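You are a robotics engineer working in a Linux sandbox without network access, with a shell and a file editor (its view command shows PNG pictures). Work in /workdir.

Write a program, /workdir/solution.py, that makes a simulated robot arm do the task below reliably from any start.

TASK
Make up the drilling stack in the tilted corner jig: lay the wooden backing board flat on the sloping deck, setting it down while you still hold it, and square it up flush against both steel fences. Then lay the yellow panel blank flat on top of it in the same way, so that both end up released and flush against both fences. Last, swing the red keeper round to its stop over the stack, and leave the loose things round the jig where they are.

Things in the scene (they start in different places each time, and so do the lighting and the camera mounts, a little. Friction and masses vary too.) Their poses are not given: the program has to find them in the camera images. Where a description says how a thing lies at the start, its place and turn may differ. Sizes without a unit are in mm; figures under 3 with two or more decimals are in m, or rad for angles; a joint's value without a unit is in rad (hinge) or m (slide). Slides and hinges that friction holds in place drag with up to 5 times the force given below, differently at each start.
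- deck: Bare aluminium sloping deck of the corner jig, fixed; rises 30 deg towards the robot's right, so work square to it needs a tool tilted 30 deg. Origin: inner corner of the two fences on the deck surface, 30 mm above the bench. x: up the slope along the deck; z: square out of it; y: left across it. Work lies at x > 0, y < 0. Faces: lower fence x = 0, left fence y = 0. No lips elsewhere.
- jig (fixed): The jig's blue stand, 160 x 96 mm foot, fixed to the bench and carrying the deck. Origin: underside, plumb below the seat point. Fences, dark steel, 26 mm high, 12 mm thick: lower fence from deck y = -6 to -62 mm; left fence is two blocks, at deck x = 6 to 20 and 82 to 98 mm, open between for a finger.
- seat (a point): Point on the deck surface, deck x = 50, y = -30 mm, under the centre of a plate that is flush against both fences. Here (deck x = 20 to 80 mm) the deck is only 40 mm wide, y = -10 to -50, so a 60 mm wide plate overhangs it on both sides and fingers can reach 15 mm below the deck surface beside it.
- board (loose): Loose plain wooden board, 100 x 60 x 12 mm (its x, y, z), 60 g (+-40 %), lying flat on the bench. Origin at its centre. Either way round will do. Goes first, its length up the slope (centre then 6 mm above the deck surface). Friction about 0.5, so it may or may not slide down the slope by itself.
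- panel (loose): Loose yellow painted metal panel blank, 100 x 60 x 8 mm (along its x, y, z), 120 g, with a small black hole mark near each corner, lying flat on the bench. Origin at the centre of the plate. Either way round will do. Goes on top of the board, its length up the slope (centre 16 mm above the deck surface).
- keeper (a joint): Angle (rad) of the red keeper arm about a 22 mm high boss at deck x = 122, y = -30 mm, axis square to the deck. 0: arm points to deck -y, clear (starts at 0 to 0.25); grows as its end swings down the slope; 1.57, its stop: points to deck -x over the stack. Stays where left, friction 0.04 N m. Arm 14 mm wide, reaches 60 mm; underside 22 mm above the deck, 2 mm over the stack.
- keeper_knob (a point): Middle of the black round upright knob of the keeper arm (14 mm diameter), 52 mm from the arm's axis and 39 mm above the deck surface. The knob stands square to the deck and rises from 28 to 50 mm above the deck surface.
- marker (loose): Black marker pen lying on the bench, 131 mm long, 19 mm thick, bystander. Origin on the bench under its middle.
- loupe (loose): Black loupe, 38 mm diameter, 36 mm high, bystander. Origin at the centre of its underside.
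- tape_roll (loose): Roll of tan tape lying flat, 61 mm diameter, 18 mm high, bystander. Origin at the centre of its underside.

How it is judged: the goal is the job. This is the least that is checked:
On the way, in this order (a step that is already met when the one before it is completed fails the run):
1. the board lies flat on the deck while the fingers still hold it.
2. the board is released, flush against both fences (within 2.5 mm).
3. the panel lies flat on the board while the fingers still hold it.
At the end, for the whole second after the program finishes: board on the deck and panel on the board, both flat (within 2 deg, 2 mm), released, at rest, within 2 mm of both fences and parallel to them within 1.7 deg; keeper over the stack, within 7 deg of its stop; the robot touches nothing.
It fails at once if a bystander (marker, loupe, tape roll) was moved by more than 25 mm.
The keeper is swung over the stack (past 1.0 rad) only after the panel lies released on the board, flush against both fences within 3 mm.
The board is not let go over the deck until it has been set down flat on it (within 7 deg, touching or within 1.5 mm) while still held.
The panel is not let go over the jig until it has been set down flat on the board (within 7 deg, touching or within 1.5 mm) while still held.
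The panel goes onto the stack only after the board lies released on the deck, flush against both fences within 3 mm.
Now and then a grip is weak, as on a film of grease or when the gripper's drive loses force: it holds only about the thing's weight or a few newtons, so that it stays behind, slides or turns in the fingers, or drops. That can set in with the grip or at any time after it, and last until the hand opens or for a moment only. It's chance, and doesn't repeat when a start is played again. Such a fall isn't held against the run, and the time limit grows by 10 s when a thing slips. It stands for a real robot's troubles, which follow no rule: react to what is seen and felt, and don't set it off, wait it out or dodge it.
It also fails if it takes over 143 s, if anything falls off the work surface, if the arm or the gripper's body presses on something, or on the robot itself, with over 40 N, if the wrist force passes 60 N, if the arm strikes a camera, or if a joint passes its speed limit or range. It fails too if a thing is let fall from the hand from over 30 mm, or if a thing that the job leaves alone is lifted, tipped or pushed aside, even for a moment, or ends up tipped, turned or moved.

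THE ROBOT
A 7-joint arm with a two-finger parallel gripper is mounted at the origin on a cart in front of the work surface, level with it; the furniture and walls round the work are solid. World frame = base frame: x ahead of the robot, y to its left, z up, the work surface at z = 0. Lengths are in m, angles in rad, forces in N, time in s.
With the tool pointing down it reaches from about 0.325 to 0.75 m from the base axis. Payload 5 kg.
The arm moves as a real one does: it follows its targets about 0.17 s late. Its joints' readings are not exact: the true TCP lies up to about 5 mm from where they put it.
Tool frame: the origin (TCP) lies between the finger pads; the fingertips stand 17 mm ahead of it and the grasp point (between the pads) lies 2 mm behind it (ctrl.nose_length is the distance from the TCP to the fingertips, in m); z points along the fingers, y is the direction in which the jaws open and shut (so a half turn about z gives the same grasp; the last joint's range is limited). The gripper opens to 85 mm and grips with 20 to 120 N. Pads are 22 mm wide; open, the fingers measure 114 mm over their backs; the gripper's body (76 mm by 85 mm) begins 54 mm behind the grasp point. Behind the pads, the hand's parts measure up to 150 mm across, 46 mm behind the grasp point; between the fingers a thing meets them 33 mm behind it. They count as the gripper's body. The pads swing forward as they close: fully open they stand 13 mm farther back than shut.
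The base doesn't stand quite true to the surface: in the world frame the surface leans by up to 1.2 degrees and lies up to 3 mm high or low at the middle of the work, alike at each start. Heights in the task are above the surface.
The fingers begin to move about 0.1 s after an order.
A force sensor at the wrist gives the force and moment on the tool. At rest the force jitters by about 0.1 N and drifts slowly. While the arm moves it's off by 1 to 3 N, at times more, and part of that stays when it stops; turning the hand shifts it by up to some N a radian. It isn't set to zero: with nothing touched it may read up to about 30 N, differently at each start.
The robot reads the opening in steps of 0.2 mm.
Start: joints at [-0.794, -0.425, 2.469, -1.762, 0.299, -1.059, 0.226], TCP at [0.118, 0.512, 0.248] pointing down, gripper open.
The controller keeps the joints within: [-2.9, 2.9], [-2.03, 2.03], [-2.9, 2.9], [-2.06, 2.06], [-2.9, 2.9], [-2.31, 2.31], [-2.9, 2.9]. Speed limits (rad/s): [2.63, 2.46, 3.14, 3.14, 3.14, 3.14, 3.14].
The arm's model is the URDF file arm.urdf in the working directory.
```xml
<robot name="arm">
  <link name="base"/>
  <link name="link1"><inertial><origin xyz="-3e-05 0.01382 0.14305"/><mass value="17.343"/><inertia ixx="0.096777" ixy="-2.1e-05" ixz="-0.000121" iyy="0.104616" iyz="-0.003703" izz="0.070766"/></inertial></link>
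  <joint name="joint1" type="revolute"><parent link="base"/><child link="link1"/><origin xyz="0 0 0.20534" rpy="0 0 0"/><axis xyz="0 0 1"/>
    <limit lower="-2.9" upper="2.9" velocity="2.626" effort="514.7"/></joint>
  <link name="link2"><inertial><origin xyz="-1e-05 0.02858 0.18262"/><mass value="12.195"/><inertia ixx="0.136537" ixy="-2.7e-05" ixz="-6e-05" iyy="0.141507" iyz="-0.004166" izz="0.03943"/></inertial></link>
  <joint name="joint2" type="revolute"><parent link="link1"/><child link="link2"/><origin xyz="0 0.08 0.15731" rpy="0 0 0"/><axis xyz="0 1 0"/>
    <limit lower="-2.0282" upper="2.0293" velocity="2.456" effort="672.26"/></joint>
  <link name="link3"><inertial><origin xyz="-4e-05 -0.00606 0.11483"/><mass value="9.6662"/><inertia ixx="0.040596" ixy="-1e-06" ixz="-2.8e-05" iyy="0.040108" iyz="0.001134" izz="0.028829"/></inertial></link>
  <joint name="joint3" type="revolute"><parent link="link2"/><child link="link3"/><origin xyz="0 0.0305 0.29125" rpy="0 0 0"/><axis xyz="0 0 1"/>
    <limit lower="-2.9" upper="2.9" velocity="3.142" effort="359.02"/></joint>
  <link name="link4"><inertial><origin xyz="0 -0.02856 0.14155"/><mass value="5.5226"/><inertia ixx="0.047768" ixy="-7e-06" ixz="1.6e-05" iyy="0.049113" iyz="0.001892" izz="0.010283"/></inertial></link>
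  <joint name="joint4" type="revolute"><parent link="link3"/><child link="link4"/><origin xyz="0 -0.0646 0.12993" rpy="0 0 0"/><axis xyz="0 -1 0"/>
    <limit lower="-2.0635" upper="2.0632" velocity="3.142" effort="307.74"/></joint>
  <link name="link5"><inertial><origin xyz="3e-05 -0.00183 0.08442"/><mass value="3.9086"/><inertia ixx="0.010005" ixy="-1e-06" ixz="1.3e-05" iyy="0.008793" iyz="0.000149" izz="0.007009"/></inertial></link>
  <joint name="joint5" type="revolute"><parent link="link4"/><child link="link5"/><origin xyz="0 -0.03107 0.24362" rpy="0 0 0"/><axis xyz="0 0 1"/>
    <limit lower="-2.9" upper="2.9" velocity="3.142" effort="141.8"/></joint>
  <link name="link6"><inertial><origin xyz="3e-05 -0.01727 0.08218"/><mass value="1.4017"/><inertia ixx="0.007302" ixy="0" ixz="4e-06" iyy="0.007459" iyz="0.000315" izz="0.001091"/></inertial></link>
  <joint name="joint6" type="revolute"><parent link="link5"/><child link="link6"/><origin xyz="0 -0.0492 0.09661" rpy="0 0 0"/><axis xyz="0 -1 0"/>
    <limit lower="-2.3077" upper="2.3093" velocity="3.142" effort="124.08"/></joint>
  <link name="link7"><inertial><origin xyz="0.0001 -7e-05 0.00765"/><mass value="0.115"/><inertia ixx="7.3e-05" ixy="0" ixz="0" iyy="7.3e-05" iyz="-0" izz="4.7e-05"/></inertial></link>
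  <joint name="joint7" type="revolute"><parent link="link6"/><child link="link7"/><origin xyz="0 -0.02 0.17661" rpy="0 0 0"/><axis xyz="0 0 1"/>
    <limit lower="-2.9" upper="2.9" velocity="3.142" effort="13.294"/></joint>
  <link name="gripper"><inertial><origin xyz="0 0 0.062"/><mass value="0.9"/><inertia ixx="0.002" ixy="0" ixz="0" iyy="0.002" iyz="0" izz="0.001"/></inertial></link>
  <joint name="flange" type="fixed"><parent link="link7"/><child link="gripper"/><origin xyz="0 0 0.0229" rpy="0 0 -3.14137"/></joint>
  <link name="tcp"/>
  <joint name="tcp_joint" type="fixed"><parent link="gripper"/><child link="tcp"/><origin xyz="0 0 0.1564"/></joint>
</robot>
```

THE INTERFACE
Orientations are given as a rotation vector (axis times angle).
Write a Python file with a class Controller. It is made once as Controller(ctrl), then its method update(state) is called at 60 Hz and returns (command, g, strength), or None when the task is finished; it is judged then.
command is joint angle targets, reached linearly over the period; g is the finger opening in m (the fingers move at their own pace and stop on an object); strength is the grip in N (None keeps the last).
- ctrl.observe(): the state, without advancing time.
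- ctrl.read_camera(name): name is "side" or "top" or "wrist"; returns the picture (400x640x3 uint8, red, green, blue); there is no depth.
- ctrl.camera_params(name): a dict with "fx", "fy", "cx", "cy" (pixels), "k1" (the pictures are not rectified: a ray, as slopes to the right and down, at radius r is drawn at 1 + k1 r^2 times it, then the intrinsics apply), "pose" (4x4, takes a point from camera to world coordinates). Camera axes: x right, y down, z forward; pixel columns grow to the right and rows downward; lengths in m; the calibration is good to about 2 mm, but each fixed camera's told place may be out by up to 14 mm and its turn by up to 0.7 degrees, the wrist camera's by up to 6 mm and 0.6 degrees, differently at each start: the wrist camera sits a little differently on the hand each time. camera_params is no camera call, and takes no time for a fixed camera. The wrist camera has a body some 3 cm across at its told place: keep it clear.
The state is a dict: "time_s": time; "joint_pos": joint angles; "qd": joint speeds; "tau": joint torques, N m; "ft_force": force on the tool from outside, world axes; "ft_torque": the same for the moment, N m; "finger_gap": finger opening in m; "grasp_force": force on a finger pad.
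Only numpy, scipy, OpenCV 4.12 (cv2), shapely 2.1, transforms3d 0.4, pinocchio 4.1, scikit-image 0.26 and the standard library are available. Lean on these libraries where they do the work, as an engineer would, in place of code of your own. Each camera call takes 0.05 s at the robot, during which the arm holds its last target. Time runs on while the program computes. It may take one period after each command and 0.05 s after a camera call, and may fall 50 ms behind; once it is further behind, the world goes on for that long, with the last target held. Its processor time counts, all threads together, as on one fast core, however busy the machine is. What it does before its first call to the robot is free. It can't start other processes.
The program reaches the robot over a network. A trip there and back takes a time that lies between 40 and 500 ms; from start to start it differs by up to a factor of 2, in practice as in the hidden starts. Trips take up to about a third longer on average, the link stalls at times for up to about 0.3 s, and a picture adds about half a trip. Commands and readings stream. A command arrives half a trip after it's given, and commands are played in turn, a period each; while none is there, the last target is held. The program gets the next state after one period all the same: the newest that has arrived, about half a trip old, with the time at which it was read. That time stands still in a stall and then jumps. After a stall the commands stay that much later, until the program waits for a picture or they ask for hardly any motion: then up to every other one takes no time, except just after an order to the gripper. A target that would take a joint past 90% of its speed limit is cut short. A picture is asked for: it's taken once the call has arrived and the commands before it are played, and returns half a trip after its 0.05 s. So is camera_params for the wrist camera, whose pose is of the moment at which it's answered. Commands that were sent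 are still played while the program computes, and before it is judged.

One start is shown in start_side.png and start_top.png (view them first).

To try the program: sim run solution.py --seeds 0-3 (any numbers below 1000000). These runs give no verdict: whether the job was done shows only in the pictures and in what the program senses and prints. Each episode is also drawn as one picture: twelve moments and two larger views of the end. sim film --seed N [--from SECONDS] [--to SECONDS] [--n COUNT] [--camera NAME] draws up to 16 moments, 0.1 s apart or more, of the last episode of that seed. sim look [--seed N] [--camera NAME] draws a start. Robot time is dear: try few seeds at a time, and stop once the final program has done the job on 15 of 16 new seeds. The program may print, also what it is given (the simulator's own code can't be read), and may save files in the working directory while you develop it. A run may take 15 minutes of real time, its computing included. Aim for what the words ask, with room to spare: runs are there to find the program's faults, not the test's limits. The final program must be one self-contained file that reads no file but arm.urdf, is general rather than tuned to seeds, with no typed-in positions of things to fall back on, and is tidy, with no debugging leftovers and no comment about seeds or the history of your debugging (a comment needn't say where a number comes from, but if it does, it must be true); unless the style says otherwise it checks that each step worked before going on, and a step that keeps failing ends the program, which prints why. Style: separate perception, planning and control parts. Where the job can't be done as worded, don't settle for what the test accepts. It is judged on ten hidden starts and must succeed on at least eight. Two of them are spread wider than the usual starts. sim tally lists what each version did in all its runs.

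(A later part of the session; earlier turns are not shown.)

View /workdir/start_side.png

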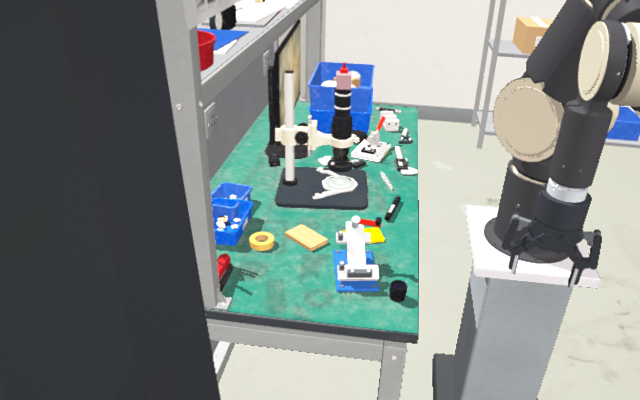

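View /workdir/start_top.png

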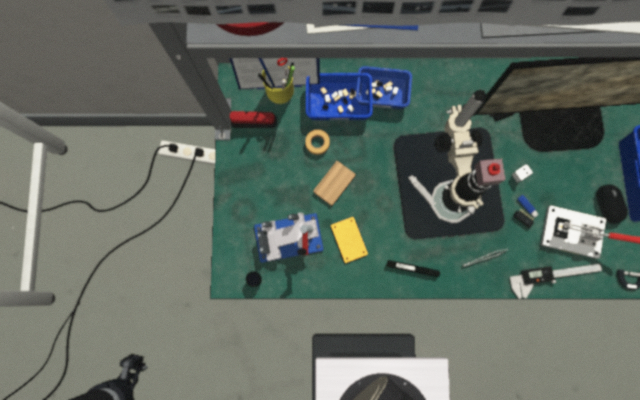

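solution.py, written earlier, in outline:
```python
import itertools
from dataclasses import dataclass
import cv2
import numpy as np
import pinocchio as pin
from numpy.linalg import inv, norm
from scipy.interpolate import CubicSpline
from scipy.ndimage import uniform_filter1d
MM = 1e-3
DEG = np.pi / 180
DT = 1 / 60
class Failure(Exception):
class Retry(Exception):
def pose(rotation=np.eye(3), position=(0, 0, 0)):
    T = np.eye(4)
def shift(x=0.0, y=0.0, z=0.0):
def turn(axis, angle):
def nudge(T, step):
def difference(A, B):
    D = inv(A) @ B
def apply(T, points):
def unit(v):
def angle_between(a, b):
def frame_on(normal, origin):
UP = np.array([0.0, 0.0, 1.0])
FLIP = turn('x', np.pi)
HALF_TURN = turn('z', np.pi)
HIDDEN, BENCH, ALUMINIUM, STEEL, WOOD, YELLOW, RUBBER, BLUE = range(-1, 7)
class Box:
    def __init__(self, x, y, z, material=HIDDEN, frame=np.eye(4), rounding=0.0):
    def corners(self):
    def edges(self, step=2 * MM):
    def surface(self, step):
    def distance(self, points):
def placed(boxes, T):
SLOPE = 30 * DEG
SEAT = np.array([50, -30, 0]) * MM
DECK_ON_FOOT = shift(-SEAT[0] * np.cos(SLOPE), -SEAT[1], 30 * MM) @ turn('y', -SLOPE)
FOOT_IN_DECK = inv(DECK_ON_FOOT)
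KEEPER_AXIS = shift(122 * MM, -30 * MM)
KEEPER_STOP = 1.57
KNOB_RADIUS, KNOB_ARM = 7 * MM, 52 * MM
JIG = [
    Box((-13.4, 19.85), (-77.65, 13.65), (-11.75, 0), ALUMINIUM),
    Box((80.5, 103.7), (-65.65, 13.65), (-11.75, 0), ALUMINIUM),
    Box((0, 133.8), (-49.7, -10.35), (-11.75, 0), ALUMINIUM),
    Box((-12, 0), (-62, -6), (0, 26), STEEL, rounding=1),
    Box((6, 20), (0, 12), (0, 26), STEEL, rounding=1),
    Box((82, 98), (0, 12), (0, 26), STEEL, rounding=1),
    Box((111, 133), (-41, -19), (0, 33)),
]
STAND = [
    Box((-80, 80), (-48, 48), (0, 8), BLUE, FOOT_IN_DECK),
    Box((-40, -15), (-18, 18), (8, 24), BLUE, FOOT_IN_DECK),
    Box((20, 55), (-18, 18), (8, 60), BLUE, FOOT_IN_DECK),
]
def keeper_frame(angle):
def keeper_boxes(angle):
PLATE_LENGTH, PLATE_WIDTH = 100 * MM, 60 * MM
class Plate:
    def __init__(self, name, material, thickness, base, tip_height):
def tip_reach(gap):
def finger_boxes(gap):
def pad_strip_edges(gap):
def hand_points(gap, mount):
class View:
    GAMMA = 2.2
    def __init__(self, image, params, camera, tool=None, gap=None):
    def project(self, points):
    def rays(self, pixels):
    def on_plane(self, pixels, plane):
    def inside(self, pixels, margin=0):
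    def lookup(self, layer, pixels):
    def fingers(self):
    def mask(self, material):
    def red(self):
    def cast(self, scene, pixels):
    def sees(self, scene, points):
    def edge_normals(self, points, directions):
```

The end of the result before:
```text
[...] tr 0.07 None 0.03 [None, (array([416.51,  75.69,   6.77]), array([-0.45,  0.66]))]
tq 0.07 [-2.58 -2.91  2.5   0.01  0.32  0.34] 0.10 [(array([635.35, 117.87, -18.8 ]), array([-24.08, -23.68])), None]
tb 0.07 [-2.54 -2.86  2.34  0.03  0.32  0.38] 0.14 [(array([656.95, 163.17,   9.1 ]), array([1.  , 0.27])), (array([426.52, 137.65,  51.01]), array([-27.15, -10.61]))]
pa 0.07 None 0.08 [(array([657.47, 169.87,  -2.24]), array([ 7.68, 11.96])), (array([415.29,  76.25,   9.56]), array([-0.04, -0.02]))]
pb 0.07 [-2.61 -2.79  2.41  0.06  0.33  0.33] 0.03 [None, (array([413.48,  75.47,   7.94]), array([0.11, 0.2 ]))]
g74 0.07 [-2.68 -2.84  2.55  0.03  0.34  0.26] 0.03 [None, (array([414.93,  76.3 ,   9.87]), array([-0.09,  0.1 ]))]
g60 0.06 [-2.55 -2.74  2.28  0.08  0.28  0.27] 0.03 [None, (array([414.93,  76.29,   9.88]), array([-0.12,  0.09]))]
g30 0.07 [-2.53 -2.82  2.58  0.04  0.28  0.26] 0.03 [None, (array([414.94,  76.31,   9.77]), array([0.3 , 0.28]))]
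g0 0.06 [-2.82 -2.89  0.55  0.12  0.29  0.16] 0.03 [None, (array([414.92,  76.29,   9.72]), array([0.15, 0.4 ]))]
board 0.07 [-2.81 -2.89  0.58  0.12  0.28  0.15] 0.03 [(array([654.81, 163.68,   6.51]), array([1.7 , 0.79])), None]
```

```bash
cd /workdir; cat > wrap.py <<'E'

import pickle as _pk, sys as _sys
np.set_printoptions(precision=2,suppress=True,linewidth=170)
_L=[];_V=[];_U=np.array([1e3]*3+[57.3]*3)
_look=Robot.look
def _lk(s):
    v=yield from _look(s); _V.append(dict(im=v.image,par=s.wrist,cam=v.camera,tool=v.tool,gap=v.gap,t=s.state['time_s'],q=s.q.copy(),st=s.state)); return v
Robot.look=_lk
_fb=fit_boxes
def fit_boxes(view,boxes,guess,others,sigma,radii=(10,6,4,2.5)):
    f=_fb(view,boxes,guess,others,sigma,radii)
    if _V: _V[-1].setdefault('fits',[]).append((len(boxes),boxes[0].material,guess,f.pose,f.quality,len(f.matched)))
    return f
_cm=calibrate_mount
def calibrate_mount(v):
    m=_cm(v); print('   mount',None if m is None else difference(inv(v.tool)@v.camera,m)*_U); return m
_up=Controller.update
def _stack(g):
    o=[]
    while g is not None: o.append(g.gi_code.co_name); g=g.gi_yieldfrom
    return o
def _u(s,st):
    try: r=_up(s,st)
    except Exception:
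        import traceback; traceback.print_exc(file=_sys.stdout); r=None
    _L.append((dict(st),s.robot.q.copy(),s.robot.opening,_stack(s.steps) if r else []))
    if r is None:
        n='%d'%(s.robot.wrist['fx']*1000); print('   log',n,'lag %.2f'%s.robot.lag); _pk.dump((_L,_V),open('/workdir/d/r%s.pkl'%n,'wb'))
    return r
Controller.update=_u
E
cat > extra.py <<'E'
_ins=Job.inspect
def _i(s):
    v=yield from _ins(s)
    if not hasattr(s,'once'):
        s.once=1
        for k in range(2):
            w=yield from s.robot.look(); s.remeasure_deck(w,spread(5,1))
    return v
Job.inspect=_i
E
cat > show.py <<'E'
from solution import *
import pickle,sys
np.set_printoptions(precision=2,suppress=True,linewidth=190)
U=np.array([1e3]*3+[57.3]*3)
L,V=pickle.load(open('d/r%s.pkl'%sys.argv[1],'rb'));arm=Arm();ims=[];ref=None
for i,v in enumerate(V):
    print(i,'t %.1f'%v['t'],'cmd-meas',difference(arm.forward(v['q']),v['tool'])[:3]*1e3,'gap %.1f'%(v['gap']*1e3))
    w=View(v['im'],v['par'],v['cam'],v['tool'],v['gap']);im=v['im'][...,::-1].copy()
    for n,m,g,p,q,c in v.get('fits',[]):
        if n>1 and (ref is None or i==1): ref=p
        print('      ',{1:'jig',3:'board',4:'panel'}[m],'q %.2f n %d'%(q,c),'moved',difference(g,p)*U,'| vs ref',difference(ref,p)*U if n>1 else p[:3,3]*1e3)
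        if q>.5:
          for b in (JIG if n>1 else [Plate('',m,12 if m==3 else 8,0,0).box]):
            for x in w.project(apply(p,b.edges(.004)[0])): cv2.circle(im,tuple(int(a) for a in np.round(x)),0,(0,0,255) if n==1 else (255,255,0))
    cv2.putText(im,'%d %.1f'%(i,v['t']),(5,20),0,.7,(0,255,255),2);ims.append(im)
if len(sys.argv)>2: ims=ims[int(sys.argv[2]):int(sys.argv[3])]
while len(ims)%3: ims.append(ims[0]*0)
cv2.imwrite('m.png',np.vstack([np.hstack(ims[i:i+3]) for i in range(0,len(ims),3)]))
E
cat solution.py wrap.py extra.py > dev.py; sim run dev.py --seeds 0
```

```text
seed 0: stopped at 47.33 s: the force at the wrist passed 60 N (47.33 s, 1.52 s of it while the program computed)
  peaks (forces smoothed over 0.04 s; joint_speed as a share of its limit): {'wrist_N': 75.13, 'joint_speed': 0.59}
  printed:
       mount [-2.9  -2.87  2.89  0.02  0.35  0.1 ]
      35.6 s  board held: gaps 2.3 and -0.1 mm, height -1.2 mm, tilt 0.3 deg, skew 0.1 deg
      39.3 s  board released: gaps 0.1 and 0.1 mm, height -1.2 mm, tilt 0.3 deg, skew 0.1 deg
      47.1 s  stacking the panel: the hand bumped into something
      47.1 s  giving up: todo
       log 397070 lag 0.53
seed 0 drawn, picture: /workdir/pics/film_3_0.png
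1 run
```

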